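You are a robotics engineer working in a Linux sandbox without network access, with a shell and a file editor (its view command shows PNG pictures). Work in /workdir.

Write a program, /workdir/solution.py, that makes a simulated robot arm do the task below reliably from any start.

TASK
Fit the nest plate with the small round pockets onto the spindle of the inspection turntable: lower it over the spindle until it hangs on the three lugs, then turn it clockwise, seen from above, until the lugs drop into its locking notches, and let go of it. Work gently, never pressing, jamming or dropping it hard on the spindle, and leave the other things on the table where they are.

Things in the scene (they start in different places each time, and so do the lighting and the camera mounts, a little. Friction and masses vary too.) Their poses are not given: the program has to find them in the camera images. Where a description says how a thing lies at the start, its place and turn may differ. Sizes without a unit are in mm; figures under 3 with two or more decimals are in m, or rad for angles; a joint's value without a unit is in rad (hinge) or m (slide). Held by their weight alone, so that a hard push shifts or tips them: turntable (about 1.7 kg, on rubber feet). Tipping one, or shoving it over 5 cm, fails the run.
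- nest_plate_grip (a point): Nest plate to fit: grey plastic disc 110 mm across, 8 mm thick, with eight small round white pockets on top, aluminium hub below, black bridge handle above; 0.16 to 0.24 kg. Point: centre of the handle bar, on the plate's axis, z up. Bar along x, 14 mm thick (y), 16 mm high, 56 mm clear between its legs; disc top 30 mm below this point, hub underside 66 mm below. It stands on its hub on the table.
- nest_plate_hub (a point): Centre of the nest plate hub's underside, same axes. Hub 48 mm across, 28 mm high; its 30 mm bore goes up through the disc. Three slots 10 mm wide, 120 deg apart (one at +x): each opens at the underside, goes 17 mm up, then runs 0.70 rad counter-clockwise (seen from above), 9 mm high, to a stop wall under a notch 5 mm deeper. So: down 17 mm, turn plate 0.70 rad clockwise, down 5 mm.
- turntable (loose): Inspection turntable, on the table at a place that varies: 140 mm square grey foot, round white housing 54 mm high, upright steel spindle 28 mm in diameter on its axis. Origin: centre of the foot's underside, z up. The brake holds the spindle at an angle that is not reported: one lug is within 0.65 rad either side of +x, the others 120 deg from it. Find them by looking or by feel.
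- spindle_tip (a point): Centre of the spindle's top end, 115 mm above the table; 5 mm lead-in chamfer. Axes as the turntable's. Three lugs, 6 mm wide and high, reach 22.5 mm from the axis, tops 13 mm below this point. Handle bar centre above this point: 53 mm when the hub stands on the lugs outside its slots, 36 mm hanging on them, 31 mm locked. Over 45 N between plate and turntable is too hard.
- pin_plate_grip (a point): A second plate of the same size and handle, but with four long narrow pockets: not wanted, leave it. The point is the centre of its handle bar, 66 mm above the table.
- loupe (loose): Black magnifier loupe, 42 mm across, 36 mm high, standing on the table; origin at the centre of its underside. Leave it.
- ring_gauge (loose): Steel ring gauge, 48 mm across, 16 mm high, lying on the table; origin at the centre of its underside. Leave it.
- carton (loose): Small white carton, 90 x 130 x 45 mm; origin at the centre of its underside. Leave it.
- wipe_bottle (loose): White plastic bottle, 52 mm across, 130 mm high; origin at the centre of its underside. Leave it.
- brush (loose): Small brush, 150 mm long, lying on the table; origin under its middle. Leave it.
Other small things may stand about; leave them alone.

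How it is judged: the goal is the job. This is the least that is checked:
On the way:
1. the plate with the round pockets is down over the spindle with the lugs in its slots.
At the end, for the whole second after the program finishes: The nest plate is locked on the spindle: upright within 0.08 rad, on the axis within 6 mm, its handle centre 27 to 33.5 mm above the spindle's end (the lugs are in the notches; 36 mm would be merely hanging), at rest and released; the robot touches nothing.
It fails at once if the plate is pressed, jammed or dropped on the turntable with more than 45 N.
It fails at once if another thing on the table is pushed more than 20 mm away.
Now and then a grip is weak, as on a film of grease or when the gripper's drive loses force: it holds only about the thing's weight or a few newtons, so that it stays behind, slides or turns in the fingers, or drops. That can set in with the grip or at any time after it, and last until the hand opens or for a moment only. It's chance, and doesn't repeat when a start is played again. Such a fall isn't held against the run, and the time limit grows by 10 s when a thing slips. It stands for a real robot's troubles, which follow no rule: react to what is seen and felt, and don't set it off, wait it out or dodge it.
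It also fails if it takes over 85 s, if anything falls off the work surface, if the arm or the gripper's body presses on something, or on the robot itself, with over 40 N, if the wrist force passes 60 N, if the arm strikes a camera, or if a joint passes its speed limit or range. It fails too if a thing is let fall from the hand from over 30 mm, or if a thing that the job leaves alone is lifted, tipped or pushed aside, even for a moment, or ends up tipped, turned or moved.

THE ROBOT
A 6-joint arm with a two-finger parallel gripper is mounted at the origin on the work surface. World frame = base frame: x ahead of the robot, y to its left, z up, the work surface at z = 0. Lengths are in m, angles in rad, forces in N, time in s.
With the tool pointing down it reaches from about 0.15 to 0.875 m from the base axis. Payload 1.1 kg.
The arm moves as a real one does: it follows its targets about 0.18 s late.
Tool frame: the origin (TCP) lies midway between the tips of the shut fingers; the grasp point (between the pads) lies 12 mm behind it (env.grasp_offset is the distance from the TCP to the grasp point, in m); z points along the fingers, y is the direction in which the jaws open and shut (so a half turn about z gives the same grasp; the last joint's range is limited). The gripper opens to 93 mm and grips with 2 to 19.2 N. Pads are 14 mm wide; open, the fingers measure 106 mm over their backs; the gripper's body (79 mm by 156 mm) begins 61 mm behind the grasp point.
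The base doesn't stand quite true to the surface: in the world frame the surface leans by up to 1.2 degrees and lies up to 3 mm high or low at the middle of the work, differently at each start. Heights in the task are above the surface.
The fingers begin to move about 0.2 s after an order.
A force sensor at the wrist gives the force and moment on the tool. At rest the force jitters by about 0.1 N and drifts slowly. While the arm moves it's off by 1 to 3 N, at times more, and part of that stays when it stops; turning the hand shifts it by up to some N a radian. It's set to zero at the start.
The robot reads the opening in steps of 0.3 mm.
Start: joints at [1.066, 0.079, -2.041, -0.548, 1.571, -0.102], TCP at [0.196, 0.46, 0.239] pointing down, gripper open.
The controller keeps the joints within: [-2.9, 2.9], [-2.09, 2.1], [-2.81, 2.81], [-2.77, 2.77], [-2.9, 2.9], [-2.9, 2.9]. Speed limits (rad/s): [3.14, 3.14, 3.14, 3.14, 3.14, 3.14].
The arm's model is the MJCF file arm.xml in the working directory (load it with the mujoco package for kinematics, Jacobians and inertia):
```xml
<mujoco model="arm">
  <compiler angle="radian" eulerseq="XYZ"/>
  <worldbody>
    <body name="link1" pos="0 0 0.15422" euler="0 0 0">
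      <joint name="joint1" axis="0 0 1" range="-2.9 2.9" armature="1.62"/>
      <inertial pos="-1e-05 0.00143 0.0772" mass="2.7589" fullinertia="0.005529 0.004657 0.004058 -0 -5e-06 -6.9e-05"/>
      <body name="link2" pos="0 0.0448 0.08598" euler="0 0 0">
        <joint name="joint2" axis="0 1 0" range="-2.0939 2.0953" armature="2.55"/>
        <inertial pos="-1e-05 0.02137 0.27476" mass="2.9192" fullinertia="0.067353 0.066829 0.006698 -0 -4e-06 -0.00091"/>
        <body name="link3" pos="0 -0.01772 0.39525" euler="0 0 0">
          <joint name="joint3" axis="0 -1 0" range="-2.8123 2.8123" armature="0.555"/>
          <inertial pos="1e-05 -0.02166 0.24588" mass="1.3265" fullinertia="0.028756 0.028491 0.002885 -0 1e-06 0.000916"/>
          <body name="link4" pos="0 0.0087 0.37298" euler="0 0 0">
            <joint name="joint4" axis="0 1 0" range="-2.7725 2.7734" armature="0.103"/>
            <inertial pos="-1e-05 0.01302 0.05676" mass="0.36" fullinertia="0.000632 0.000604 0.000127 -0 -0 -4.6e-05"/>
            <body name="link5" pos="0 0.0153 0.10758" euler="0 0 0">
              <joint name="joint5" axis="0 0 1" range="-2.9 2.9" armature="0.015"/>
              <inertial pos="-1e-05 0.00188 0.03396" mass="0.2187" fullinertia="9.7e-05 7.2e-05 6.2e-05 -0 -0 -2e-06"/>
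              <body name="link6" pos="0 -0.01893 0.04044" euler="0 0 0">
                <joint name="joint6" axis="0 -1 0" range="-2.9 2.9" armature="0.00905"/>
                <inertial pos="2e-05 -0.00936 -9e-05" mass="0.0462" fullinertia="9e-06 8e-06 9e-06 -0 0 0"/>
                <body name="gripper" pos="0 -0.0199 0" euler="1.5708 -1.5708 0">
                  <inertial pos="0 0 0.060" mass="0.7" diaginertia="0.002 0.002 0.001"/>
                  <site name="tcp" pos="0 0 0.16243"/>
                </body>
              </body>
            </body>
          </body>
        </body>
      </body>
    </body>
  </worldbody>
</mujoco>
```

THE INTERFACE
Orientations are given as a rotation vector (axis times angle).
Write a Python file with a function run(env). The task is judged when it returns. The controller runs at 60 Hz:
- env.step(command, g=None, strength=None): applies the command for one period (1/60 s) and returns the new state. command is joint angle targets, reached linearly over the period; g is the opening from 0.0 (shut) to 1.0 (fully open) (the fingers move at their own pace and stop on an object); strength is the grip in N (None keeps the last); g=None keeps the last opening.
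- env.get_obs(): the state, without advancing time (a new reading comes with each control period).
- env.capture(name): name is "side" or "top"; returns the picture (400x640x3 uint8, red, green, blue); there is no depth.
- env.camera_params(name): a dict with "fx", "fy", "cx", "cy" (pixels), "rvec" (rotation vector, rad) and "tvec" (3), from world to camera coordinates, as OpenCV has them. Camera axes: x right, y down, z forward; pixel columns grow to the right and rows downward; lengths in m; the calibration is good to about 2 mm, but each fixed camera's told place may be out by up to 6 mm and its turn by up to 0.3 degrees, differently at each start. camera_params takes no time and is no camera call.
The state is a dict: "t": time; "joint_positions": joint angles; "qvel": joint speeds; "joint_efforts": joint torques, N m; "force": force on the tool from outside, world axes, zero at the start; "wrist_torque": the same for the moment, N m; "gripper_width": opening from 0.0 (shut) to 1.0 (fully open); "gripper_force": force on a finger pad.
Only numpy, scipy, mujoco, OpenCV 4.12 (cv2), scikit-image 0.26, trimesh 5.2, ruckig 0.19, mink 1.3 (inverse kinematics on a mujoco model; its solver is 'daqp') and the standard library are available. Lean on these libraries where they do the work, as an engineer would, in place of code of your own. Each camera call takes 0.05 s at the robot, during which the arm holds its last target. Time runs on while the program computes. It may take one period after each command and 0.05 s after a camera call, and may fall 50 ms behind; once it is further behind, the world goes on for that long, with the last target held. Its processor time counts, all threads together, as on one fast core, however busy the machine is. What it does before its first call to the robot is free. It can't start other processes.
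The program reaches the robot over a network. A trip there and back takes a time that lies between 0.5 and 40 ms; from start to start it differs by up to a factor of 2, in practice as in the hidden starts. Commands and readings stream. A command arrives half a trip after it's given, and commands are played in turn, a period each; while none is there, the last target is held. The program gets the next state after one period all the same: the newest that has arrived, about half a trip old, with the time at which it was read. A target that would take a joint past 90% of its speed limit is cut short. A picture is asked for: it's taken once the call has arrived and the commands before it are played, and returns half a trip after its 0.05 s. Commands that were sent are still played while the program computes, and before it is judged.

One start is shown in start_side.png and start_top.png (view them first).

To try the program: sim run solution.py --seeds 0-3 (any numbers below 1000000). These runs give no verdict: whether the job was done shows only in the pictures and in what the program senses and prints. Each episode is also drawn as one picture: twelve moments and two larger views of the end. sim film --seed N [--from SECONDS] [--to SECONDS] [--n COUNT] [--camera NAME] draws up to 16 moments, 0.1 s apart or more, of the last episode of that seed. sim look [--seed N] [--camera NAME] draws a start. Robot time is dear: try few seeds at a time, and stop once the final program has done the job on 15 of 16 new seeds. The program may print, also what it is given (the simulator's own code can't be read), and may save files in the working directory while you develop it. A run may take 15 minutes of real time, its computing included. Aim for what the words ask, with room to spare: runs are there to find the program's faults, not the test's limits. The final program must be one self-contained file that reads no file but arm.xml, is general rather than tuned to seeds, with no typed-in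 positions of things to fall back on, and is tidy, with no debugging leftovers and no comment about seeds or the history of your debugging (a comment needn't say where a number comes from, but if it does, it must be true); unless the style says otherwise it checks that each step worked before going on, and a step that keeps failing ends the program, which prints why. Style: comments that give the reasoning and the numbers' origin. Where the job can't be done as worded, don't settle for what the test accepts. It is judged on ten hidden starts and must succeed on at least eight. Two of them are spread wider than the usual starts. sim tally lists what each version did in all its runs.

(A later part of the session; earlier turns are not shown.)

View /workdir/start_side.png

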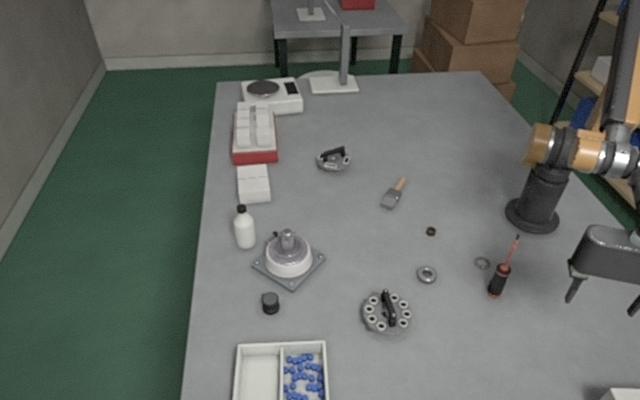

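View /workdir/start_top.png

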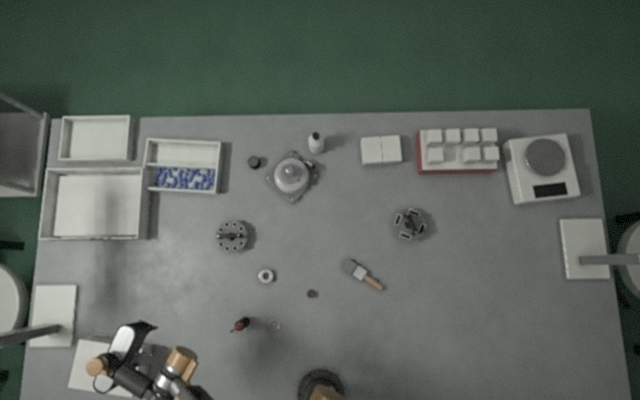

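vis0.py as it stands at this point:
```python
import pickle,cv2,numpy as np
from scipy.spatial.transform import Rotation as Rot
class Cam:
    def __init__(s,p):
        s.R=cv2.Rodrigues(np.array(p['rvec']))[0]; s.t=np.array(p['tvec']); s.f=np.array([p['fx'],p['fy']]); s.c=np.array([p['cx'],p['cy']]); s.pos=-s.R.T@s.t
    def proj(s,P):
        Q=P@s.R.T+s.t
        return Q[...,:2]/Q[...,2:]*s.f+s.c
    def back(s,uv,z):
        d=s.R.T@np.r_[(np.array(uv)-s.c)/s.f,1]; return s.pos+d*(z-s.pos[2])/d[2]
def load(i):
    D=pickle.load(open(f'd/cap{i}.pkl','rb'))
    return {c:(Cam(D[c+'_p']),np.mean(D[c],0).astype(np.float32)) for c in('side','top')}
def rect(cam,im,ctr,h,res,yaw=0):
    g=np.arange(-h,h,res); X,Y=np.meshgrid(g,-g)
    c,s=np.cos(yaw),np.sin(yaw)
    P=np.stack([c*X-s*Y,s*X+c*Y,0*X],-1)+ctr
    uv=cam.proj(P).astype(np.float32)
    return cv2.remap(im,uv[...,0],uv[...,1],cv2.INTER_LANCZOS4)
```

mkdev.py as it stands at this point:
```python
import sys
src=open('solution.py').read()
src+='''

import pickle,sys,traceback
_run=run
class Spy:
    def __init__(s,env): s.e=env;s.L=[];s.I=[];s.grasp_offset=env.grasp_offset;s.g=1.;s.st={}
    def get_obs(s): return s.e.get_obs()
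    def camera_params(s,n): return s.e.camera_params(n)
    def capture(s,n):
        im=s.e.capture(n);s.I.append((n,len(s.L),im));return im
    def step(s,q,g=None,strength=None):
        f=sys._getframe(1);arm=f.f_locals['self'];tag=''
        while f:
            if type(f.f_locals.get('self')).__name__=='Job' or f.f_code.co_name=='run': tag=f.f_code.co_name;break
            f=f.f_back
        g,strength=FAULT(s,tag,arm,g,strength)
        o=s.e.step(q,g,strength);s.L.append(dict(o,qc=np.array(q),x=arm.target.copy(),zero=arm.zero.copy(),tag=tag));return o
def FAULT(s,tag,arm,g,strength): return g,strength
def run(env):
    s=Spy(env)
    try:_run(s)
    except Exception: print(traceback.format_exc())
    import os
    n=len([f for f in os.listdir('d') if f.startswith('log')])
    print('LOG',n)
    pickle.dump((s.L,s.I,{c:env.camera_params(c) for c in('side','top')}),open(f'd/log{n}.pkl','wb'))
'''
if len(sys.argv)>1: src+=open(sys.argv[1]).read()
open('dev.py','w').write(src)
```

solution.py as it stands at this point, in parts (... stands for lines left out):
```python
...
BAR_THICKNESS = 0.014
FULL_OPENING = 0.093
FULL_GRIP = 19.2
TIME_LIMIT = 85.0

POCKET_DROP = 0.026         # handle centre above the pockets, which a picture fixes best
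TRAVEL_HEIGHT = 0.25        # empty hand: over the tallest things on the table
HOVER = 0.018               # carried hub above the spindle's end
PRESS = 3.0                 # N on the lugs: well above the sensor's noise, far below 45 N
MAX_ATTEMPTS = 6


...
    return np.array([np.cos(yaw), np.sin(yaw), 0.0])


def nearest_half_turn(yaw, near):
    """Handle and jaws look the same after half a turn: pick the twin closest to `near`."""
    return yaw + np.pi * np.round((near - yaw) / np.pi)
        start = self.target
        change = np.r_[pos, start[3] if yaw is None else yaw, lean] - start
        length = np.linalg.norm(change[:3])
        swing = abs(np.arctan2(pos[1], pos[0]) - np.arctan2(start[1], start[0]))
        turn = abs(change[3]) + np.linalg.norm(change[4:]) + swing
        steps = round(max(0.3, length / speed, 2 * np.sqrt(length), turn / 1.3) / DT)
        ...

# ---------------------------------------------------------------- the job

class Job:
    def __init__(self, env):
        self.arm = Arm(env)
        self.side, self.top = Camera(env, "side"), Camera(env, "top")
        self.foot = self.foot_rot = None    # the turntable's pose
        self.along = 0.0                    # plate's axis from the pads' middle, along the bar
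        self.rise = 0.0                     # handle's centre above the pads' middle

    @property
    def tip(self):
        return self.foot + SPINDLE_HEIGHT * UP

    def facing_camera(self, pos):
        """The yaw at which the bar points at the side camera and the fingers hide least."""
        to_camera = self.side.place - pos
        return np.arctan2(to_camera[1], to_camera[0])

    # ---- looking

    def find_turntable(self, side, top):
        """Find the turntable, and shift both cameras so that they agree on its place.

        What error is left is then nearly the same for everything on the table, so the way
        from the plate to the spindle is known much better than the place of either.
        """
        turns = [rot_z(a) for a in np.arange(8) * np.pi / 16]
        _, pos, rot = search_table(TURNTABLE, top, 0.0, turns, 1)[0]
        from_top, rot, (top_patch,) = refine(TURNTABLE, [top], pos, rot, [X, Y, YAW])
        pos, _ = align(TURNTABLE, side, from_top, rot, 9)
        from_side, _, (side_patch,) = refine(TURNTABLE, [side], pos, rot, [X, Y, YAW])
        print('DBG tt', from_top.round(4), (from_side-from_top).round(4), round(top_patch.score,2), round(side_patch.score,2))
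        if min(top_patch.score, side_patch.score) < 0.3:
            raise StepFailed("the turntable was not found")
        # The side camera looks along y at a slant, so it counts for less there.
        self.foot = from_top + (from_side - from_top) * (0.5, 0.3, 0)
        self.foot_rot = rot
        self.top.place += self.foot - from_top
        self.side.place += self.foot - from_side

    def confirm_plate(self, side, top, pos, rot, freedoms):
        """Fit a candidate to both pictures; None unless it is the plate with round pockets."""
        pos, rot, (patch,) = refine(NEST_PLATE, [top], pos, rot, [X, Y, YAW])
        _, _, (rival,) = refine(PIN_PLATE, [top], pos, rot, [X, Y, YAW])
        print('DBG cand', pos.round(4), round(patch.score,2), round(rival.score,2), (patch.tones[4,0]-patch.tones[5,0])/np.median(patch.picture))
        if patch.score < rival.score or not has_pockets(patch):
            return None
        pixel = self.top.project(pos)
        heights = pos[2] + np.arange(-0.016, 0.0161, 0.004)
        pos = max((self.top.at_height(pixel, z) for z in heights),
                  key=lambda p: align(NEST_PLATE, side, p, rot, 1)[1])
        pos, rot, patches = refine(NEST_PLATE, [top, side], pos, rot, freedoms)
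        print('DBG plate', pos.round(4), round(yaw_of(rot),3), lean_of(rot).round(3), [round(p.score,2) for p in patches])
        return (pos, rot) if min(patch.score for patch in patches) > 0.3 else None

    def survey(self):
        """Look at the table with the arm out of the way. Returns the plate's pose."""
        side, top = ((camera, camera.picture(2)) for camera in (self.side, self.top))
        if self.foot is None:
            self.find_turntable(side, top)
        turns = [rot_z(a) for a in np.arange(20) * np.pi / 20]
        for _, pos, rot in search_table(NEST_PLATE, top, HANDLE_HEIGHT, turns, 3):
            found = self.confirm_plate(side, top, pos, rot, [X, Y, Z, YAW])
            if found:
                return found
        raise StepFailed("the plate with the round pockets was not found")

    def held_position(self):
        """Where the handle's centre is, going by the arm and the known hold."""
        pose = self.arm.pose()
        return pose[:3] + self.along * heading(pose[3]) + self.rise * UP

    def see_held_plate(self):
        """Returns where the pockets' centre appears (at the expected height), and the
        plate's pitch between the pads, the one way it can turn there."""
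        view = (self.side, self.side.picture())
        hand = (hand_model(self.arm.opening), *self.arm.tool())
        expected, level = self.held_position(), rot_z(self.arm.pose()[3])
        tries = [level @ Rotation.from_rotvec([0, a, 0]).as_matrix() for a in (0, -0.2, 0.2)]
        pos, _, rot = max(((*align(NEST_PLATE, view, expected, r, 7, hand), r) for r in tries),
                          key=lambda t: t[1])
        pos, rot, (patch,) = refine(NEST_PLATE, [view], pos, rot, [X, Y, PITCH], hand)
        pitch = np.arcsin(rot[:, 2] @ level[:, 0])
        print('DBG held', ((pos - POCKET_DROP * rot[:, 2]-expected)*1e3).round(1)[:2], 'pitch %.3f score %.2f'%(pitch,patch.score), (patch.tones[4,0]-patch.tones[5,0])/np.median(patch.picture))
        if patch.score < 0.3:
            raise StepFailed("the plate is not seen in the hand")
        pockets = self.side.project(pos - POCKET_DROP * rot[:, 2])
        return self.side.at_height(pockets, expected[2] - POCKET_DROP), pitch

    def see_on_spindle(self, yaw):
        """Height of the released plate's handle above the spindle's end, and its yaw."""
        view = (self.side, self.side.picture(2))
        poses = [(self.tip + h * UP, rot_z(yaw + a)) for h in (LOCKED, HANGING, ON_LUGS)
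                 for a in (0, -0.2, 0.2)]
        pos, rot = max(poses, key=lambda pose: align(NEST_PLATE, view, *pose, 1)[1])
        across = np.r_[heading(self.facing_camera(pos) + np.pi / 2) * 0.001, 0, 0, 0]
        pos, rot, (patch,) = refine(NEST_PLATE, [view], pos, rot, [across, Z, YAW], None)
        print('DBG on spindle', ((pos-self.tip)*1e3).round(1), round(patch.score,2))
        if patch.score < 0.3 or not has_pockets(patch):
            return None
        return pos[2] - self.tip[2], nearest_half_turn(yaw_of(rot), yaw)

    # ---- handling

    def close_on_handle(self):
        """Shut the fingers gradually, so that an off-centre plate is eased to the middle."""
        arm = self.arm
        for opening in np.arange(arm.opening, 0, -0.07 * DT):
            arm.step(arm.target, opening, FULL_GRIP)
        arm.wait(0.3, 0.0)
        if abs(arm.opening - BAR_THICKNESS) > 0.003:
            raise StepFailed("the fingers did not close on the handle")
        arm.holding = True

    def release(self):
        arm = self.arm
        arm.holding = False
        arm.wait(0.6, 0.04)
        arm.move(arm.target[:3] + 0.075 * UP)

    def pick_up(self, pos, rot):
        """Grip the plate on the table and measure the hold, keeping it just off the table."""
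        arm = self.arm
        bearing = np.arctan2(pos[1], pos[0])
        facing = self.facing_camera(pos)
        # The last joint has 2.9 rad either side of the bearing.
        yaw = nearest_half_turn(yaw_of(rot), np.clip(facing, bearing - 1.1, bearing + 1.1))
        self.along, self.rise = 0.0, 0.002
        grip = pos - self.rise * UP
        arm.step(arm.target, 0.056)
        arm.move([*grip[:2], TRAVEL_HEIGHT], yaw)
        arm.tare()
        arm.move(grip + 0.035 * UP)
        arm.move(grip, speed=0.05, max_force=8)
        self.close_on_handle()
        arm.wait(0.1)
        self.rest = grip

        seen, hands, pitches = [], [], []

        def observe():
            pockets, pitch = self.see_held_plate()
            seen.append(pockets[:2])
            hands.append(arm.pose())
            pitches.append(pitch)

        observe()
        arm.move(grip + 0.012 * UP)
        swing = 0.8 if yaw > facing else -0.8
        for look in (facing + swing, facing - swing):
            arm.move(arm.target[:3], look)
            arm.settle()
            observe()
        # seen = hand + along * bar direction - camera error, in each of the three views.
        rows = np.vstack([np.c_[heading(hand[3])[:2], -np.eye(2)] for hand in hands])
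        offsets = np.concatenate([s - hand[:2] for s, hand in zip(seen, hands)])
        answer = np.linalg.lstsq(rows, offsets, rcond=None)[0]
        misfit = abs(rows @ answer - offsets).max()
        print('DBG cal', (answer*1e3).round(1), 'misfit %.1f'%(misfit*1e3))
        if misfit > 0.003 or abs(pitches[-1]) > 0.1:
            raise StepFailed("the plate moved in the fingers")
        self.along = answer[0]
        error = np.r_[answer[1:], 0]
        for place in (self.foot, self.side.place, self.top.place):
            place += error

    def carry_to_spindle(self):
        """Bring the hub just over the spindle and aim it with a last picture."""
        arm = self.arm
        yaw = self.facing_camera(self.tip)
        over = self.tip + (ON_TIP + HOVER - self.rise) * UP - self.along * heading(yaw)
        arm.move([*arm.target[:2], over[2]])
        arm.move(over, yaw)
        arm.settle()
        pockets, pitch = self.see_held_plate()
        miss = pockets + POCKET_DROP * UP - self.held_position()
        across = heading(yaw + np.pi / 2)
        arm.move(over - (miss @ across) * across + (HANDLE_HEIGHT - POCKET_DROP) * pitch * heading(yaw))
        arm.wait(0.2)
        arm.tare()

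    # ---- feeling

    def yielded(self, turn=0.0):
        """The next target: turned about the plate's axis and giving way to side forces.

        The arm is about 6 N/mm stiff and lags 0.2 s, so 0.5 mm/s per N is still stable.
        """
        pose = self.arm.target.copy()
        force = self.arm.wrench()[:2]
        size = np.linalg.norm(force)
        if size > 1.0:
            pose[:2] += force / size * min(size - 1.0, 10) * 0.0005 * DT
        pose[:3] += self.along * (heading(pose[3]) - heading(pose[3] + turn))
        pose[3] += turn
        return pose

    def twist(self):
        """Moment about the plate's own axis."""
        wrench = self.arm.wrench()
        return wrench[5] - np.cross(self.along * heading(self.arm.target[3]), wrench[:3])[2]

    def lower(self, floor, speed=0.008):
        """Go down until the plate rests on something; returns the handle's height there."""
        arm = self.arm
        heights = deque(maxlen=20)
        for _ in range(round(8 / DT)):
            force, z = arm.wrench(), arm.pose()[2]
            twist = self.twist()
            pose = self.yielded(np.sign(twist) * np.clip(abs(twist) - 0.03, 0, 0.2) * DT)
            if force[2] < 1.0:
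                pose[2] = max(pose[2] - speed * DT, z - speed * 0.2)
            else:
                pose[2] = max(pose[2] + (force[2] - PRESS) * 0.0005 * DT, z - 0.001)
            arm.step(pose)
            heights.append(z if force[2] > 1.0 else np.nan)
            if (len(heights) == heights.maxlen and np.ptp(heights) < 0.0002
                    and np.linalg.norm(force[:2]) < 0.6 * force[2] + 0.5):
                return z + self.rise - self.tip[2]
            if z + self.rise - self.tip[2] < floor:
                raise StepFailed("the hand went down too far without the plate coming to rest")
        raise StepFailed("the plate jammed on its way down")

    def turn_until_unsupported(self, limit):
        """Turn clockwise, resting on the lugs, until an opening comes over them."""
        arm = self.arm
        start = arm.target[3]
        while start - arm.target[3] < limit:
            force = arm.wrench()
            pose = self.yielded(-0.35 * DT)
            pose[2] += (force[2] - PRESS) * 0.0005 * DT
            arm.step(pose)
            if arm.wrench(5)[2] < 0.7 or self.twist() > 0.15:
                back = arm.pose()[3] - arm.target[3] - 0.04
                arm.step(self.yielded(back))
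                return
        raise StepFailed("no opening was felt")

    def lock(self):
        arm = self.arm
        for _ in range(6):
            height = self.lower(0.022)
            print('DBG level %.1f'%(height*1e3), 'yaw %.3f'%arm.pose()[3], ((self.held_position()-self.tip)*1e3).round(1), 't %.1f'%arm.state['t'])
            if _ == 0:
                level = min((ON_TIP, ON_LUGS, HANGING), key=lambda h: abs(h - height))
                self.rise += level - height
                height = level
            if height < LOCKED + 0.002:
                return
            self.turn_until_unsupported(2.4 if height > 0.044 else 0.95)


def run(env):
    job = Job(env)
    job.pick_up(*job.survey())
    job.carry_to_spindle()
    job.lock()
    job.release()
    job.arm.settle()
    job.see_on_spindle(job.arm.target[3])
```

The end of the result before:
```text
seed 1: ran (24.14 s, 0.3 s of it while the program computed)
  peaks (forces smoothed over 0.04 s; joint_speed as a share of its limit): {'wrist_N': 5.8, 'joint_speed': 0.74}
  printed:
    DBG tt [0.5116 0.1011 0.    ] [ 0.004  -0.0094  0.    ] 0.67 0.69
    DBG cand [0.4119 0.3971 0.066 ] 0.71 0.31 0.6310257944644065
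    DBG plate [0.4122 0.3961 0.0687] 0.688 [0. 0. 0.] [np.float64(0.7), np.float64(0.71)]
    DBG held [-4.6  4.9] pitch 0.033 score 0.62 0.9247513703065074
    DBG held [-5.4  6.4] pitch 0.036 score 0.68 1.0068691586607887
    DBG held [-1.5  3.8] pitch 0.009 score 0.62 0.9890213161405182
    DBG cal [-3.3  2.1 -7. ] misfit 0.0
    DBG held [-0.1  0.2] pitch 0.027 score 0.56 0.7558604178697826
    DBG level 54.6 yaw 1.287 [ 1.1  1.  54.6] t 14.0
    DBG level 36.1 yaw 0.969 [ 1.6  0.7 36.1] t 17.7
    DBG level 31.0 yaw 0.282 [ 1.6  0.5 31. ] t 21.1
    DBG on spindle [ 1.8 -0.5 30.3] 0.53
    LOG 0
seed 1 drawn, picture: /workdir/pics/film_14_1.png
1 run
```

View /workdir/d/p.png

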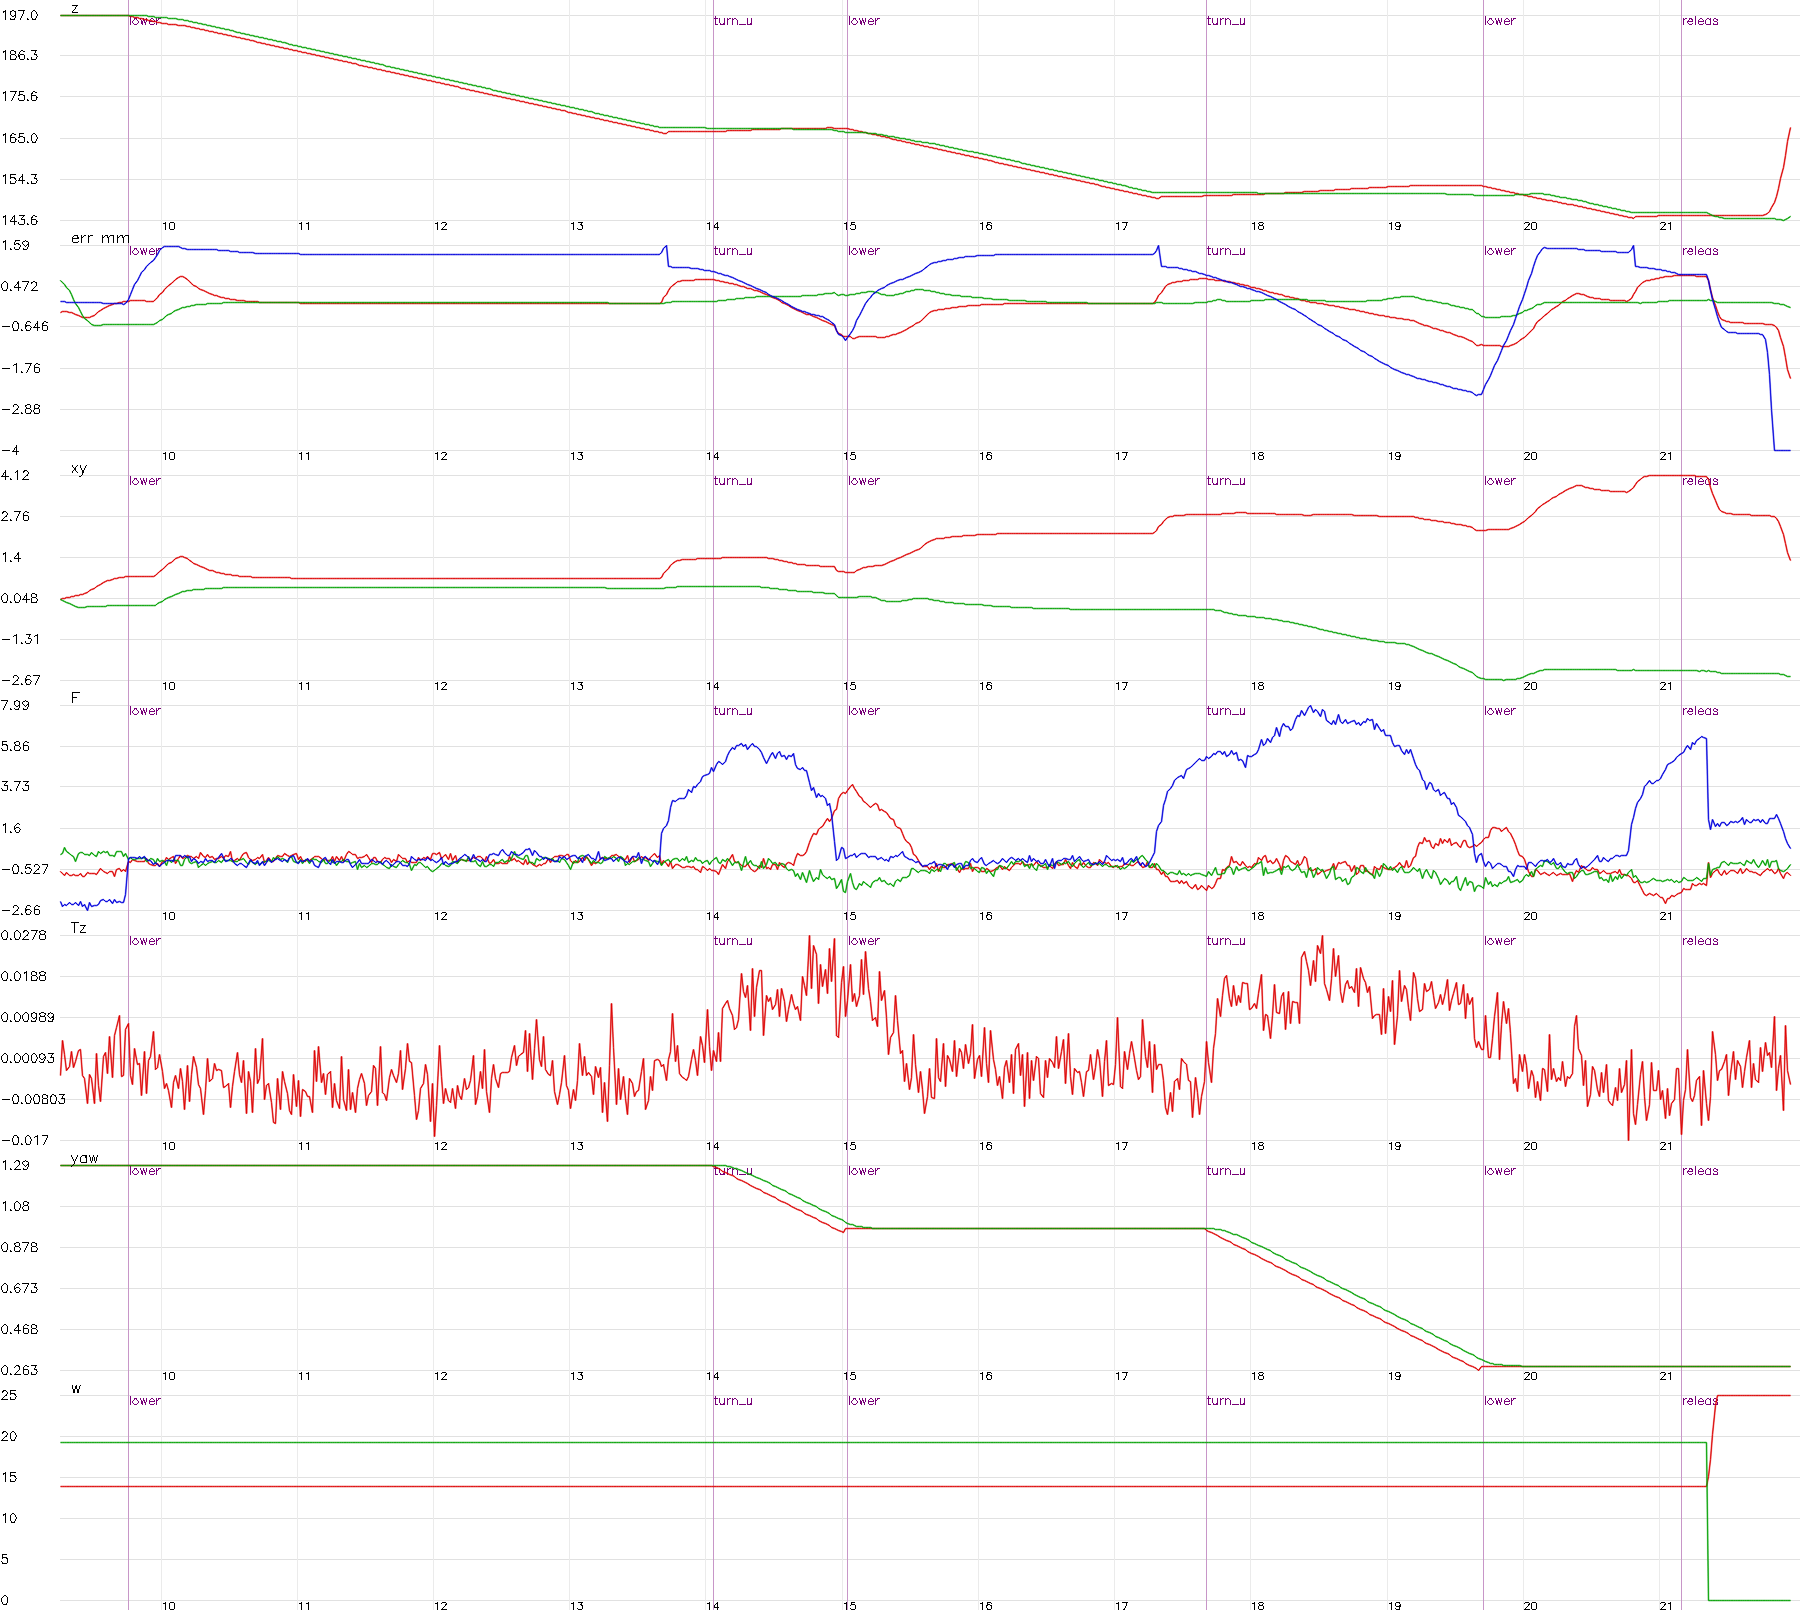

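```bash
cd /workdir; python - <<'E'
s=open('solution.py').read()
i=s.index('class Job:')
s=s[:i]+'''class Job:
    def __init__(self, env):
        self.arm = Arm(env)
        self.side, self.top = Camera(env, "side"), Camera(env, "top")
        self.foot = self.foot_rot = None    # the turntable's pose
        self.free_place = None              # where the plate first stood (its handle)
        self.along = 0.0                    # plate's axis from the pads' middle, along the bar
        self.rise = 0.0                     # handle's centre above the pads' middle
        self.engaged = False                # the held plate is down over the spindle

    @property
    def tip(self):
        return self.foot + SPINDLE_HEIGHT * UP

    def facing_camera(self, pos):
        """The yaw at which the bar points at the side camera and the fingers hide least."""
        return bearing(self.side.place - pos)

    def held_position(self):
        """Where the handle's centre is, going by the arm and the known hold."""
        pose = self.arm.pose()
        return pose[:3] + self.along * heading(pose[3]) + self.rise * UP

    def held_height(self):
        return self.held_position()[2] - self.tip[2]

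    # ---- looking

    def find_turntable(self, side, top):
        """Find the turntable, and shift both cameras so that they agree on its place.

        What error is left is then nearly the same for everything on the table, so the way
        from the plate to the spindle is known much better than the place of either.
        """
        turns = [rot_z(a) for a in np.arange(8) * np.pi / 16]
        fits = [refine(TURNTABLE, [top], pos, rot, [X, Y, YAW])
                for _, pos, rot in search_table(TURNTABLE, top, 0.0, turns, 2)]
        print('DBG ttc', [(f[0].round(3), round(f[2][0].score,2)) for f in fits])
        from_top, rot, (top_patch,) = max(fits, key=lambda fit: fit[2][0].score)
        pos, _ = align(TURNTABLE, side, from_top, rot, 9)
        from_side, _, (side_patch,) = refine(TURNTABLE, [side], pos, rot, [X, Y, YAW])
        print('DBG tt', from_top.round(4), (from_side-from_top).round(4), round(top_patch.score,2), round(side_patch.score,2))
        if min(top_patch.score, side_patch.score) < MIN_SCORE:
            raise StepFailed("the turntable was not found")
        # The side camera looks along y at a slant, so it counts for less there.
        self.foot = from_top + (from_side - from_top) * (0.5, 0.3, 0)
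        self.foot_rot = rot
        self.top.place += self.foot - from_top
        self.side.place += self.foot - from_side

    def track_turntable(self, side, top):
        """A falling plate may have shifted the turntable."""
        pos, _ = align(TURNTABLE, top, self.foot, self.foot_rot, 8)
        pos, rot, patches = refine(TURNTABLE, [top, side], pos, self.foot_rot, [X, Y, YAW])
        print('DBG track', ((pos-self.foot)*1e3).round(1), [round(p.score,2) for p in patches])
        if min(patch.score for patch in patches) > MIN_SCORE:
            self.foot, self.foot_rot = pos, rot

    def confirm_plate(self, side, top, pos, rot):
        """Fit a candidate to both pictures; None unless it is the plate with round pockets."""
        pos, rot, (patch,) = refine(NEST_PLATE, [top], pos, rot, [X, Y, YAW])
        _, _, (rival,) = refine(PIN_PLATE, [top], pos, rot, [X, Y, YAW])
        print('DBG cand', pos.round(4), lean_of(rot).round(2), round(patch.score,2), round(rival.score,2), (patch.tones[4,0]-patch.tones[5,0])/np.median(patch.picture))
        if patch.score < rival.score or not has_pockets(patch):
            return None
        pixel = self.top.project(pos)
        heights = pos[2] + np.arange(-0.024, 0.0241, 0.004)
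        pos = max((self.top.at_height(pixel, z) for z in heights),
                  key=lambda p: align(NEST_PLATE, side, p, rot, 1)[1])
        pos, rot, patches = refine(NEST_PLATE, [top, side], pos, rot, [X, Y, Z, ROLL, PITCH, YAW])
        print('DBG plate6', pos.round(4), round(yaw_of(rot),3), lean_of(rot).round(3), [round(p.score,2) for p in patches])
        if np.linalg.norm(lean_of(rot)) < 0.12:
            pos, rot, patches = refine(NEST_PLATE, [top, side], pos, rot_z(yaw_of(rot)), [X, Y, Z, YAW])
        print('DBG plate', pos.round(4), round(yaw_of(rot),3), lean_of(rot).round(3), [round(p.score,2) for p in patches])
        if patches[0].score < 0.4 or not has_pockets(patches[0]) or patches[1].score < 0.2:
            return None
        return pos, rot

    def plate_candidates(self, top, last_seen):
        """Upright anywhere on the table; failing that, leaning near where it was lost."""
        turns = [rot_z(a) for a in np.arange(20) * np.pi / 20]
        yield from search_table(NEST_PLATE, top, HANDLE_HEIGHT, turns, 3)
        if self.free_place is None:
            return

        def leaning(angle):
            return [Rotation.from_rotvec(angle * heading(a)).as_matrix() @ turn
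                    for a in np.arange(8) * np.pi / 4 for turn in turns[::2]]

        # Tipped over, it rests on hub and rim: atan(28 / (55 - 24)) = 0.73 rad.
        yield from search(NEST_PLATE, top, np.r_[last_seen[:2], HANDLE_HEIGHT + 0.005],
                          leaning(0.73) + leaning(0.37), (0.22, 0.22), 3)
        for height in (0.05, -0.005):
            yield from search(NEST_PLATE, top, self.tip + height * UP,
                              turns + leaning(0.37) + leaning(0.73), (0.09, 0.09), 1)

    def survey(self):
        """Look at the table with the arm out of the way. Returns the plate's pose."""
        arm = self.arm
        last_seen = arm.target[:3]
        if np.linalg.norm(last_seen - arm.home[:3]) > 0.01:
            arm.move([*last_seen[:2], max(last_seen[2], TRAVEL_HEIGHT)])
            arm.move(arm.home[:3], arm.home[3])
            arm.settle()
        side, top = ((camera, camera.picture(2)) for camera in (self.side, self.top))
        if self.foot is None:
            self.find_turntable(side, top)
        for _, pos, rot in self.plate_candidates(top, last_seen):
            found = self.confirm_plate(side, top, pos, rot)
            if found:
                if self.free_place is None:
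                    self.free_place = found[0].copy()
                elif np.linalg.norm((found[0] - self.foot)[:2]) > 0.1:
                    self.track_turntable(side, top)
                return found
        raise StepFailed("the plate with the round pockets was not found in a pose fit to grip")

    def see_held_plate(self):
        """Returns how far the pockets appear from their expected place (as a level offset),
        and the plate's pitch between the pads, the one way it can turn there."""
        view = (self.side, self.side.picture())
        hand = (hand_model(self.arm.opening), *self.arm.tool())
        expected, level = self.held_position(), rot_z(self.arm.pose()[3])
        tries = [level @ Rotation.from_rotvec([0, a, 0]).as_matrix() for a in (0, -0.2, 0.2)]
        pos, _, rot = max(((*align(NEST_PLATE, view, expected, r, 7, hand), r) for r in tries),
                          key=lambda t: t[1])
        pos, rot, (patch,) = refine(NEST_PLATE, [view], pos, rot, [X, Y, PITCH], hand)
        pitch = np.arcsin(rot[:, 2] @ level[:, 0])
        print('DBG held', ((pos - POCKET_DROP * rot[:, 2]-expected)*1e3).round(1)[:2], 'pitch %.3f score %.2f'%(pitch,patch.score), np.round(np.mean(self.arm.wrenches,0)[:3],1))
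        if patch.score < MIN_SCORE:
            raise StepFailed("the plate is not seen in the hand")
        expected = expected - POCKET_DROP * UP
        pockets = self.side.project(pos - POCKET_DROP * rot[:, 2])
        return self.side.at_height(pockets, expected[2]) - expected, pitch

    def see_on_spindle(self):
        """The released plate's handle position and yaw if it sits on the spindle, else None."""
        if self.foot is None or np.linalg.norm((self.arm.target[:3] - self.foot)[:2]) > 0.1:
            return None
        self.arm.settle()
        view = (self.side, self.side.picture(2))
        poses = [(self.tip + h * UP, rot_z(a)) for h in (HANGING, ON_LUGS)
                 for a in self.arm.target[3] + np.arange(12) * np.pi / 12]
        pos, rot = max(poses, key=lambda pose: align(NEST_PLATE, view, *pose, 2)[1])
        across = np.r_[heading(self.facing_camera(pos) + np.pi / 2) * 0.001, 0, 0, 0]
        pos, rot, (patch,) = refine(NEST_PLATE, [view], pos, rot, [across, Z, YAW])
        offset = pos - self.tip
        print('DBG on spindle', (offset*1e3).round(1), round(patch.score,2), (patch.tones[4,0]-patch.tones[5,0])/np.median(patch.picture))
        if (patch.score < MIN_SCORE or not has_pockets(patch) or np.linalg.norm(offset[:2]) > 0.006
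                or not LOCKED - 0.005 < offset[2] < ON_LUGS + 0.006):
            return None
        return pos, yaw_of(rot)

    # ---- handling

    def grip(self, pos, yaw, lean=np.zeros(3)):
        """Come down along the plate's axis and close on the handle at `pos`."""
        arm = self.arm
        axis = Rotation.from_rotvec(lean).apply(UP)
        # Aim 2 mm deep: the fingertips have 18 mm to the disc, and more pad gets on the bar.
        self.along, self.rise = 0.0, 0.002
        pads = pos - self.rise * axis
        above = pads + 0.035 * axis
        arm.step(arm.target, 0.056)
        if np.linalg.norm((above - arm.target[:3])[:2]) > 0.03:
            arm.move([*above[:2], TRAVEL_HEIGHT], yaw)
        arm.move(above, yaw, lean[:2])
        arm.wait(0.2)
        arm.tare()
        arm.move(pads, yaw, lean[:2], speed=0.05, max_force=8)
        # Shut gradually: an off-centre plate is eased to the middle, or the hand to the plate.
        for opening in np.arange(arm.opening, 0, -0.07 * DT):
            arm.step(self.yielded(), opening, FULL_GRIP)
        arm.wait(0.35, 0.0)
        if abs(arm.opening - BAR_THICKNESS) > 0.003:
            raise StepFailed("the fingers did not close on the handle")
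        arm.holding = True

    def release(self):
        """Open, and back off along the fingers far enough for the side camera to see."""
        arm = self.arm
        arm.holding = self.engaged = False
        arm.wait(0.6, 0.045)
        axis = Rotation.from_rotvec([*arm.target[4:], 0]).apply(UP)
        arm.move(arm.target[:3] + 0.075 * axis, lean=arm.target[4:])

    def put_back(self):
        """Stand the held plate where it first stood, which is known to be clear."""
        arm = self.arm
        place = self.free_place - self.rise * UP
        if np.linalg.norm((place - arm.target[:3])[:2]) > 0.02:
            clear = self.tip[2] + ON_TIP + HOVER
            arm.move([*arm.target[:2], max(clear, arm.target[2] + 0.025)], lean=arm.target[4:])
            arm.move([*place[:2], clear], nearest_half_turn(arm.target[3], arm.target[3]))
            arm.move(place + 0.025 * UP)
        arm.wait(0.3)
        arm.tare()
        while arm.wrench()[2] < PRESS and arm.pose()[2] > place[2] - 0.006:
            arm.step(arm.target - np.r_[0.015 * DT * UP, 0, 0, 0])
        arm.step(arm.pose())

    def measure_hold(self):
        """Lift the gripped plate just off the table and turn it before the side camera.

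        Its offset along the bar turns with the hand while the cameras' error stays put, so
        views at different yaws tell the two apart. A misfit means it moved in the fingers.
        """
        arm = self.arm
        rows, offsets = [], []

        def observe():
            offset, pitch = self.see_held_plate()
            rows.append(np.c_[heading(arm.pose()[3])[:2], -np.eye(2)])
            offsets.append(offset[:2])
            if abs(pitch) > MAX_PITCH:
                raise StepFailed("the plate turned in the fingers")

        observe()
        arm.move(arm.target[:3] + 0.012 * UP)
        facing = self.facing_camera(arm.target[:3])
        swing = 0.8 if arm.target[3] > facing else -0.8
        for yaw in (facing + swing, facing - swing):
            arm.move(arm.target[:3], min(yaw, bearing(arm.target) + 2.7))
            arm.settle()
            observe()
        rows, offsets = np.vstack(rows), np.concatenate(offsets)
        answer = np.linalg.lstsq(rows, offsets, rcond=None)[0]
        print('DBG cal', (answer*1e3).round(1), 'misfit %.1f'%(abs(rows @ answer - offsets).max()*1e3))
        if abs(rows @ answer - offsets).max() > 0.003:
            raise StepFailed("the plate slid in the fingers")
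        self.along = answer[0]
        for place in (self.foot, self.free_place, self.side.place, self.top.place):
            place[:2] += answer[1:]

    def aim(self, touching):
        """Correct the hub's place over the spindle from a picture of the two together.

        The camera cannot tell too near from too low. It is put down to height, as the top
        camera has fixed the distance, unless `touching` the spindle has fixed the height.
        """
        arm = self.arm
        offset, pitch = self.see_held_plate()
        if abs(pitch) > MAX_PITCH:
            raise StepFailed("the plate turned in the fingers")
        if not touching:
            sight = self.side.place - self.tip
            slide = (offset @ sight) / (sight[:2] @ sight[:2]) * sight
            offset -= slide
            self.rise += offset[2]
        bar = heading(arm.target[3])
        hub = self.held_position() + offset - (HANDLE_HEIGHT - POCKET_DROP) * pitch * bar
        shift = self.tip - hub
        arm.move(arm.target[:3] + [*shift[:2], ON_TIP + 0.008 - self.held_height()])
        arm.wait(0.3)
        arm.tare()

    def carry_to_spindle(self):
        arm = self.arm
        yaw = self.facing_camera(self.tip)
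        over = self.tip + (ON_TIP + HOVER - self.rise) * UP - self.along * heading(yaw)
        arm.move([*arm.target[:2], over[2]])
        arm.move(over, yaw)
        arm.settle()

    # ---- feeling

    def yielded(self, turn=0.0):
        """The next target: turned about the plate's axis and giving way to side forces.

        The arm is about 5 N/mm stiff and lags 0.2 s, so 0.5 mm/s per N is still stable.
        """
        pose = self.arm.target.copy()
        force = self.arm.wrench()[:2]
        size = np.linalg.norm(force)
        if size > 1.0:
            pose[:2] += force / size * min(size - 1.0, 10) * 0.0005 * DT
        pose[:3] += self.along * (heading(pose[3]) - heading(pose[3] + turn))
        pose[3] += turn
        return pose

    def pressing(self):
        """The target height that settles on PRESS. The arm's controller integrates its
        position error, so a lead in proportion to the force's error is all that is needed."""
        return self.arm.pose()[2] + np.clip((self.arm.wrench(6)[2] - PRESS) * 0.00015, -0.001, 0.001)

    def twist(self):
        """Moment about the plate's own axis."""
        wrench = self.arm.wrench()
        return wrench[5] - np.cross(self.along * heading(self.arm.target[3]), wrench[:3])[2]

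    def lower(self):
        """Go down, giving way sideways and in yaw, until the plate rests on something.

        Returns the handle's height above the spindle's end.
        """
        arm = self.arm
        resting = deque(maxlen=24)
        for _ in range(round(10 / DT)):
            force, twist, height = arm.wrench(), self.twist(), self.held_height()
            pose = self.yielded(np.sign(twist) * np.clip(abs(twist) - 0.04, 0, 0.2) * DT)
            if force[2] < 1.2:
                # 9 mm/s, with the target never more than the arm's lag ahead.
                pose[2] = max(pose[2] - 0.009 * DT, arm.pose()[2] - 0.0018)
                resting.clear()
            else:
                pose[2] = self.pressing()
                resting.append(height)
            arm.step(pose)
            self.engaged |= height < ON_TIP - 0.009
            # On the chamfer the side force is about as large as the support: keep yielding.
            if (len(resting) == resting.maxlen and np.ptp(resting) < 0.0002
                    and np.linalg.norm(force[:2]) < 0.5 * force[2] + 0.5):
                return height
            if height < LOCKED - 0.006:
                raise StepFailed("the fingers slid down the handle")
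        raise StepFailed("the plate jammed on its way down")

    def turn_to_opening(self):
        """Turn clockwise, resting on the lugs, until the support goes or a wall is met.

        A 10 mm slot is over a 6 mm lug for 0.18 rad, half a second at 0.35 rad/s.
        Returns True if it was a wall.
        """
        arm = self.arm
        start = arm.target[3]
        heights = deque(maxlen=24)
        while start - arm.target[3] < 2 * np.pi / 3 + 0.3:
            pose = self.yielded(-0.35 * DT)
            pose[2] = self.pressing()
            arm.step(pose)
            heights.append(self.held_height())
            blocked = self.twist() > 0.12
            if blocked or arm.wrench(5)[2] < 1.0 or heights[0] - heights[-1] > 0.0008:
                # Stop a little inside the opening, or just short of the wall.
                stop = arm.pose()[3] + (0.02 if blocked else -0.04)
                arm.step(self.yielded(stop - arm.target[3]))
                return blocked
        raise StepFailed("no opening was felt in a third of a turn")

    def set_on_spindle(self):
        """Lower the hub over the spindle; the level it stops at corrects the hold's height."""
        for retry in range(3):
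            self.aim(touching=retry > 0)
            height = self.lower()
            print('DBG first %.1f'%(height*1e3), ((self.held_position()-self.tip)*1e3).round(1), 'rise %.1f'%(self.rise*1e3))
            level = min((ON_TIP, ON_LUGS, HANGING), key=lambda h: abs(h - height))
            self.rise += level - height
            self.engaged = level != ON_TIP
            if self.engaged:
                return
        raise StepFailed("the bore keeps missing the spindle")

    def lock(self):
        """From the lugs down 17 mm into the slots, then on to the notches and 5 mm more."""
        height = self.held_height()
        for _ in range(8):
            if height < LOCKED + 0.002:
                return
            blocked = self.turn_to_opening()
            before, height = height, self.lower()
            print('DBG level %.1f'%(height*1e3), blocked, 'yaw %.3f'%self.arm.pose()[3], ((self.held_position()-self.tip)*1e3).round(1), 't %.1f'%self.arm.state['t'])
            if blocked and before - height < 0.002:
                raise StepFailed("the plate neither turns further nor sinks")
        raise StepFailed("the plate does not sink into the slots")

    # ---- one try

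    def attempt(self, seat):
        """Take the plate from wherever it is as far as it will go; `seat` is its position
        and yaw if it already sits on the spindle. The caller lets go of it."""
        if seat:
            pos, yaw = seat
            # Of the two grips, take the one that leaves the last joint most clockwise travel.
            self.grip(pos, nearest_half_turn(yaw, bearing(pos) + 1.2))
            self.engaged = True
            self.arm.zero[2] -= PLATE_WEIGHT    # as if tared with the plate in the hand
            self.lower()
            self.lock()
            return
        pos, rot = self.survey()
        near = np.clip(self.facing_camera(pos), bearing(pos) - 1.0, bearing(pos) + 1.0)
        lean = lean_of(rot)
        self.grip(pos, nearest_half_turn(yaw_of(rot), near), lean)
        if lean.any() or pos[2] > HANDLE_HEIGHT + 0.025:
            raise StepFailed("the plate is not standing on the table, so it is stood up first")
        self.measure_hold()
        self.carry_to_spindle()
        self.set_on_spindle()
        self.lock()

    def let_go(self):
        """Free the hand, first putting the plate down if nothing carries it."""
        if self.arm.holding and not self.engaged:
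            try:
                self.put_back()
            except StepFailed as why:
                print(f"While putting the plate back: {why}")
        if self.arm.target[2] < TRAVEL_HEIGHT - 0.005:
            self.release()


def run(env):
    job = Job(env)
    seat, problem = None, None
    for _ in range(MAX_ATTEMPTS):
        try:
            job.attempt(seat)
            problem = "the plate was not seen at the locked height after its release"
        except StepFailed as why:
            problem = str(why)
            print(f"At {job.arm.state['t']:.1f} s: {problem}")
        job.let_go()
        seat = job.see_on_spindle()
        if seat and seat[0][2] - job.tip[2] < (LOCKED + HANGING) / 2:
            print("The plate is locked on the spindle and released.")
            return
        if job.arm.state["t"] > TIME_LIMIT:
            break
    print(f"Giving up: {problem}")
'''
s=s.replace('''def nearest_half_turn''','''def bearing(pos):
    return np.arctan2(pos[1], pos[0])


def nearest_half_turn''')
s=s.replace("abs(np.arctan2(pos[1], pos[0]) - np.arctan2(start[1], start[0]))","abs(bearing(pos) - bearing(start))")
s=s.replace('''PRESS = 3.0                 # N on the lugs: well above the sensor's noise, far below 45 N
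''','''PRESS = 3.5                 # N on the lugs: well above the sensor's noise, far below 45 N
MAX_PITCH = 0.1             # rad between the pads; the lugs level out a smaller tilt
MIN_SCORE = 0.3             # share of a picture's detail that a true fit explains, at least
''').replace("TIME_LIMIT = 85.0\n","PLATE_WEIGHT = 2.0          # N, give or take 0.4\nTIME_LIMIT = 85.0\n")
s=s.replace("arm.move([*place[:2], clear], nearest_half_turn(arm.target[3], arm.target[3]))","arm.move([*place[:2], clear], arm.target[3] + bearing(place) - bearing(arm.target))")
open('solution.py','w').write(s)
from vis0 import *
C=load(1)
for z in (.15,.17,.19,.21): print(z,C['side'][0].back((514,217),z),C['top'][0].back((227,330),z))
E
python mkdev.py; sim run dev.py --seeds 2-7
```

```text
0.15 [0.1810382  0.18982952 0.15      ] [0.20974654 0.27236185 0.15      ]
0.17 [0.19736038 0.20955162 0.17      ] [0.21316231 0.26765961 0.17      ]
0.19 [0.21368256 0.22927371 0.19      ] [0.21657808 0.26295736 0.19      ]
0.21 [0.23000475 0.24899581 0.21      ] [0.21999385 0.25825512 0.21      ]
seed 2: ran (25.22 s, 0.44 s of it while the program computed)
  peaks (forces smoothed over 0.04 s; joint_speed as a share of its limit): {'wrist_N': 3.91, 'joint_speed': 0.73}
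  printed:
    DBG ttc [(array([ 0.515, -0.087,  0.   ]), np.float64(0.68)), (array([ 0.755, -0.172,  0.   ]), np.float64(0.31))]
    DBG tt [ 0.5147 -0.0868  0.    ] [0.0041 0.0109 0.    ] 0.68 0.6
    DBG cand [ 0.5208 -0.367   0.066 ] [0. 0. 0.] 0.71 0.26 0.8777847723398355
    DBG plate6 [ 0.5213 -0.3688  0.0602] 2.871 [ 0.009 -0.004  0.   ] [np.float64(0.72), np.float64(0.79)]
    DBG plate [ 0.5214 -0.3686  0.0603] 2.869 [0. 0. 0.] [np.float64(0.72), np.float64(0.79)]
    DBG held [0.1 7.1] pitch 0.021 score 0.65 [-0.3 -0.4  1.3]
    DBG held [1.9 0.3] pitch 0.009 score 0.68 [-0.1 -0.2 -2.6]
    DBG held [14.3 -1.3] pitch 0.026 score 0.68 [ 0.   0.  -2.4]
    DBG cal [-8.9 -9.3 -5.5] misfit 0.9
    DBG held [-0.6 -2.3] pitch -0.003 score 0.71 [ 0.1 -0.2 -2.5]
    DBG first 53.7 [ 0.3  0.4 53.7] rise 3.9
    DBG level 35.8 False yaw 0.836 [ 0.1 -0.5 35.8] t 19.1
    DBG level 30.8 False yaw 0.161 [ 0.2 -0.6 30.8] t 22.2
    DBG on spindle [ 0.2 -0.  32.5] 0.72 0.6900882850469832
    The plate is locked on the spindle and released.
    LOG 3
seed 3: ran (24.39 s, 0.3 s of it while the program computed)
  peaks (forces smoothed over 0.04 s; joint_speed as a share of its limit): {'wrist_N': 5.75, 'joint_speed': 0.74}
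  printed:
    DBG ttc [(array([ 0.613, -0.112,  0.   ]), np.float64(0.73)), (array([0.803, 0.406, 0.   ]), np.float64(0.3))]
    DBG tt [ 0.6126 -0.1122  0.    ] [-0.0009  0.0046  0.    ] 0.73 0.69
    DBG cand [0.5256 0.2888 0.066 ] [0. 0. 0.] 0.63 0.28 0.7298639016129709
    DBG plate6 [0.5257 0.2891 0.0649] 1.614 [-0.006 -0.026  0.   ] [np.float64(0.63), np.float64(0.77)]
    DBG plate [0.5263 0.2889 0.0649] 1.605 [0. 0. 0.] [np.float64(0.63), np.float64(0.75)]
    DBG held [1.6 0.1] pitch 0.007 score 0.73 [-0.8 -0.1  0.6]
    DBG held [ 0.2 -0.4] pitch 0.011 score 0.73 [ 0.  -0.1 -2.6]
    DBG held [ 3.4 -1.3] pitch -0.011 score 0.77 [ 0.1 -0.3 -2.7]
    DBG cal [ 2.3 -1.4  2.4] misfit 0.2
    DBG held [-0.6 -4.4] pitch 0.029 score 0.50 [-0.1 -0.1 -2.4]
    DBG first 55.0 [-0.6  0.2 55. ] rise 5.3
    DBG level 35.9 False yaw 0.809 [-0.7 -0.5 35.9] t 18.4
    DBG level 31.1 False yaw 0.110 [-0.7 -0.5 31.1] t 21.4
    DBG on spindle [-2.5  0.2 33.1] 0.52 0.8723597561167894
    The plate is locked on the spindle and released.
    LOG 2
seed 4: ran (50.92 s, 0.8 s of it while the program computed)
  peaks (forces smoothed over 0.04 s; joint_speed as a share of its limit): {'wrist_N': 5.63, 'joint_speed': 0.76}
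  printed:
    DBG ttc [(array([0.67 , 0.138, 0.   ]), np.float64(0.63)), (array([ 0.768, -0.419,  0.   ]), np.float64(0.24))]
    DBG tt [0.6699 0.1377 0.    ] [0.0059 0.0039 0.    ] 0.63 0.51
    DBG cand [ 0.4988 -0.3921  0.066 ] [0. 0. 0.] 0.65 0.3 0.8377477633264396
    DBG plate6 [ 0.4989 -0.3916  0.0668] 0.833 [-0.012 -0.     0.   ] [np.float64(0.65), np.float64(0.36)]
    DBG plate [ 0.499  -0.392   0.0664] 0.833 [0. 0. 0.] [np.float64(0.65), np.float64(0.36)]
    DBG held [2.9 6.7] pitch 0.053 score 0.39 [0.  0.2 0.9]
    DBG held [2.7 5.8] pitch 0.071 score 0.37 [-0.1  0.4 -2.1]
    DBG held [-0.7  0.3] pitch -0.060 score 0.55 [ 0.5 -0.1 -1.9]
    DBG cal [ 1.8 -1.  -2.9] misfit 4.3
    At 9.2 s: the plate slid in the fingers
    DBG cand [ 0.4969 -0.3911  0.066 ] [0. 0. 0.] 0.62 0.18 0.8248579932111204
    DBG plate6 [ 0.4976 -0.3921  0.0618] 2.033 [-0.017  0.007  0.   ] [np.float64(0.61), np.float64(0.48)]
    DBG plate [ 0.4976 -0.393   0.0601] 2.037 [0. 0. 0.] [np.float64(0.62), np.float64(0.5)]
    DBG track [0. 0. 0.] [np.float64(0.63), np.float64(0.51)]
    DBG held [-0.6 -3.4] pitch -0.063 score 0.42 [0.4 1.1 0.7]
    DBG held [ -2. -12.] pitch -0.012 score 0.52 [ 0.   0.3 -1.9]
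    DBG held [-2.4 -8.9] pitch -0.097 score 0.55 [ 0.5 -0.1 -1.9]
    DBG cal [-2.5  1.   7.7] misfit 3.0
    DBG held [-1.2 -1.1] pitch -0.003 score 0.51 [ 0.2 -0.  -2. ]
    DBG first 57.4 [ 1.4  0.6 57.4] rise 3.3
    At 38.9 s: no opening was felt in a third of a turn
    DBG on spindle [ 1.8 -0.2 35.5] 0.59 0.817444570343958
    DBG level 30.5 False yaw 1.396 [ 2.4 -0.2 30.5] t 47.9
    DBG on spindle [ 0.8 -0.1 30.4] 0.53 0.7853333185194047
    The plate is locked on the spindle and released.
    LOG 4
seed 5: ran (23.06 s, 0.38 s of it while the program computed)
  peaks (forces smoothed over 0.04 s; joint_speed as a share of its limit): {'wrist_N': 4.74, 'joint_speed': 0.74}
  printed:
    DBG ttc [(array([ 0.609, -0.044,  0.   ]), np.float64(0.73)), (array([0.405, 0.389, 0.   ]), np.float64(0.26))]
    DBG tt [ 0.6087 -0.0438  0.    ] [0.0037 0.0014 0.    ] 0.73 0.66
    DBG cand [0.4052 0.3785 0.066 ] [0. 0. 0.] 0.65 0.53 0.5356924295527251
    DBG plate6 [0.4024 0.376  0.0758] -0.017 [ 0.026  0.003 -0.   ] [np.float64(0.5), np.float64(0.75)]
    DBG plate [0.402  0.3761 0.075 ] -0.01 [0. 0. 0.] [np.float64(0.48), np.float64(0.74)]
    DBG held [-0.6  1.2] pitch 0.018 score 0.67 [ 0.4 -0.3  0.8]
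    DBG held [-0.6  0.9] pitch 0.012 score 0.70 [ 0.6 -0.4 -2.1]
    DBG held [-0.1  0.8] pitch -0.002 score 0.75 [-0.2 -0.5 -1.8]
    DBG cal [-0.4  0.2 -1.1] misfit 0.1
    DBG held [0.1 2.9] pitch 0.014 score 0.59 [ 0.  -0.  -1.7]
    DBG first 52.8 [ 0.6 -1.1 52.8] rise -0.4
    DBG level 36.0 False yaw 1.305 [ 1.  -1.9 36. ] t 17.0
    DBG level 30.9 False yaw 0.630 [ 0.8 -2.  30.9] t 20.1
    DBG on spindle [ 1.  -0.1 32.3] 0.66 0.7068449689793839
    The plate is locked on the spindle and released.
    LOG 1
seed 6: ran (26.64 s, 0.39 s of it while the program computed)
  peaks (forces smoothed over 0.04 s; joint_speed as a share of its limit): {'wrist_N': 4.09, 'joint_speed': 0.74}
  printed:
    DBG ttc [(array([0.46, 0.01, 0.  ]), np.float64(0.64)), (array([0.268, 0.316, 0.   ]), np.float64(0.24))]
    DBG tt [0.46   0.0098 0.    ] [-0.0011  0.0027  0.    ] 0.64 0.51
    DBG cand [ 0.5718 -0.2367  0.066 ] [0. 0. 0.] 0.7 0.31 0.6190442386983065
    DBG plate6 [ 0.5721 -0.2365  0.0646] 0.454 [-0.024 -0.004  0.   ] [np.float64(0.69), np.float64(0.49)]
    DBG plate [ 0.5722 -0.2369  0.065 ] 0.455 [0. 0. 0.] [np.float64(0.69), np.float64(0.49)]
    DBG held [ 1.3 -2. ] pitch 0.032 score 0.49 [-0.2 -0.2  0.8]
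    DBG held [ 1.5 -2.6] pitch -0.001 score 0.60 [-0.1 -0.1 -2.1]
    DBG held [-0.3 -1.7] pitch 0.001 score 0.47 [-0.7  0.2 -2.1]
    DBG cal [ 1.1 -0.4  2.8] misfit 0.5
    DBG held [-1.1  0.9] pitch -0.015 score 0.51 [-0.3 -0.1 -2.2]
    DBG first 54.5 [ 1.2 -0.3 54.5] rise 1.6
    DBG level 36.0 False yaw 0.022 [ 1.4 -0.4 36. ] t 20.3
    DBG level 31.0 False yaw -0.595 [ 1.5 -0.9 31. ] t 23.6
    DBG on spindle [ 0.7 -0.2 33.4] 0.57 0.7411670546943252
    The plate is locked on the spindle and released.
    LOG 5
seed 7: ran (35.22 s, 0.37 s of it while the program computed)
  peaks (forces smoothed over 0.04 s; joint_speed as a share of its limit): {'wrist_N': 11.68, 'joint_speed': 0.76}
  printed:
    DBG ttc [(array([ 0.566, -0.024,  0.   ]), np.float64(0.66)), (array([ 0.805, -0.422,  0.   ]), np.float64(0.29))]
    DBG tt [ 0.5656 -0.0235  0.    ] [0.0035 0.0019 0.    ] 0.66 0.59
    DBG cand [0.5034 0.4065 0.066 ] [0. 0. 0.] 0.72 0.35 0.8261554511520341
    DBG plate6 [0.502  0.4043 0.0725] 0.347 [ 0.008 -0.01   0.   ] [np.float64(0.72), np.float64(0.81)]
    DBG plate [0.5022 0.4044 0.0724] 0.347 [0. 0. 0.] [np.float64(0.7), np.float64(0.8)]
    DBG held [ 0.1 -0.3] pitch 0.000 score 0.77 [-0.3 -0.5  0.4]
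    DBG held [ 0.1 -0.2] pitch -0.010 score 0.78 [-0.2 -0.3 -2.3]
    DBG held [-1.4 -0.1] pitch 0.013 score 0.64 [-0.4  0.1 -2.2]
    DBG cal [1.  0.9 0.8] misfit 0.3
    DBG held [ 2.1 -2.7] pitch 0.004 score 0.54 [-0.1  0.4 -2.1]
    DBG first 54.8 [-2.  -0.4 54.8] rise 4.0
    DBG level 36.5 False yaw -0.502 [-2.6 -1.1 36.5] t 21.0
    DBG level 31.6 False yaw -1.177 [-2.8 -1.4 31.6] t 24.1
    DBG on spindle [-0.1  0.  33.8] 0.51 0.6676693004383456
    DBG level 33.6 True yaw 1.839 [-2.  -1.3 33.6] t 32.2
    At 32.2 s: the plate neither turns further nor sinks
    DBG on spindle [-0.5  0.1 33.5] 0.5 0.7437458381146315
    The plate is locked on the spindle and released.
    LOG 6
seed 2 drawn, picture: /workdir/pics/film_20_2.png
seed 3 drawn, picture: /workdir/pics/film_20_3.png
seed 4 drawn, picture: /workdir/pics/film_20_4.png
seed 5 drawn, picture: /workdir/pics/film_20_5.png
seed 6 drawn, picture: /workdir/pics/film_20_6.png
seed 7 drawn, picture: /workdir/pics/film_20_7.png
6 run
```

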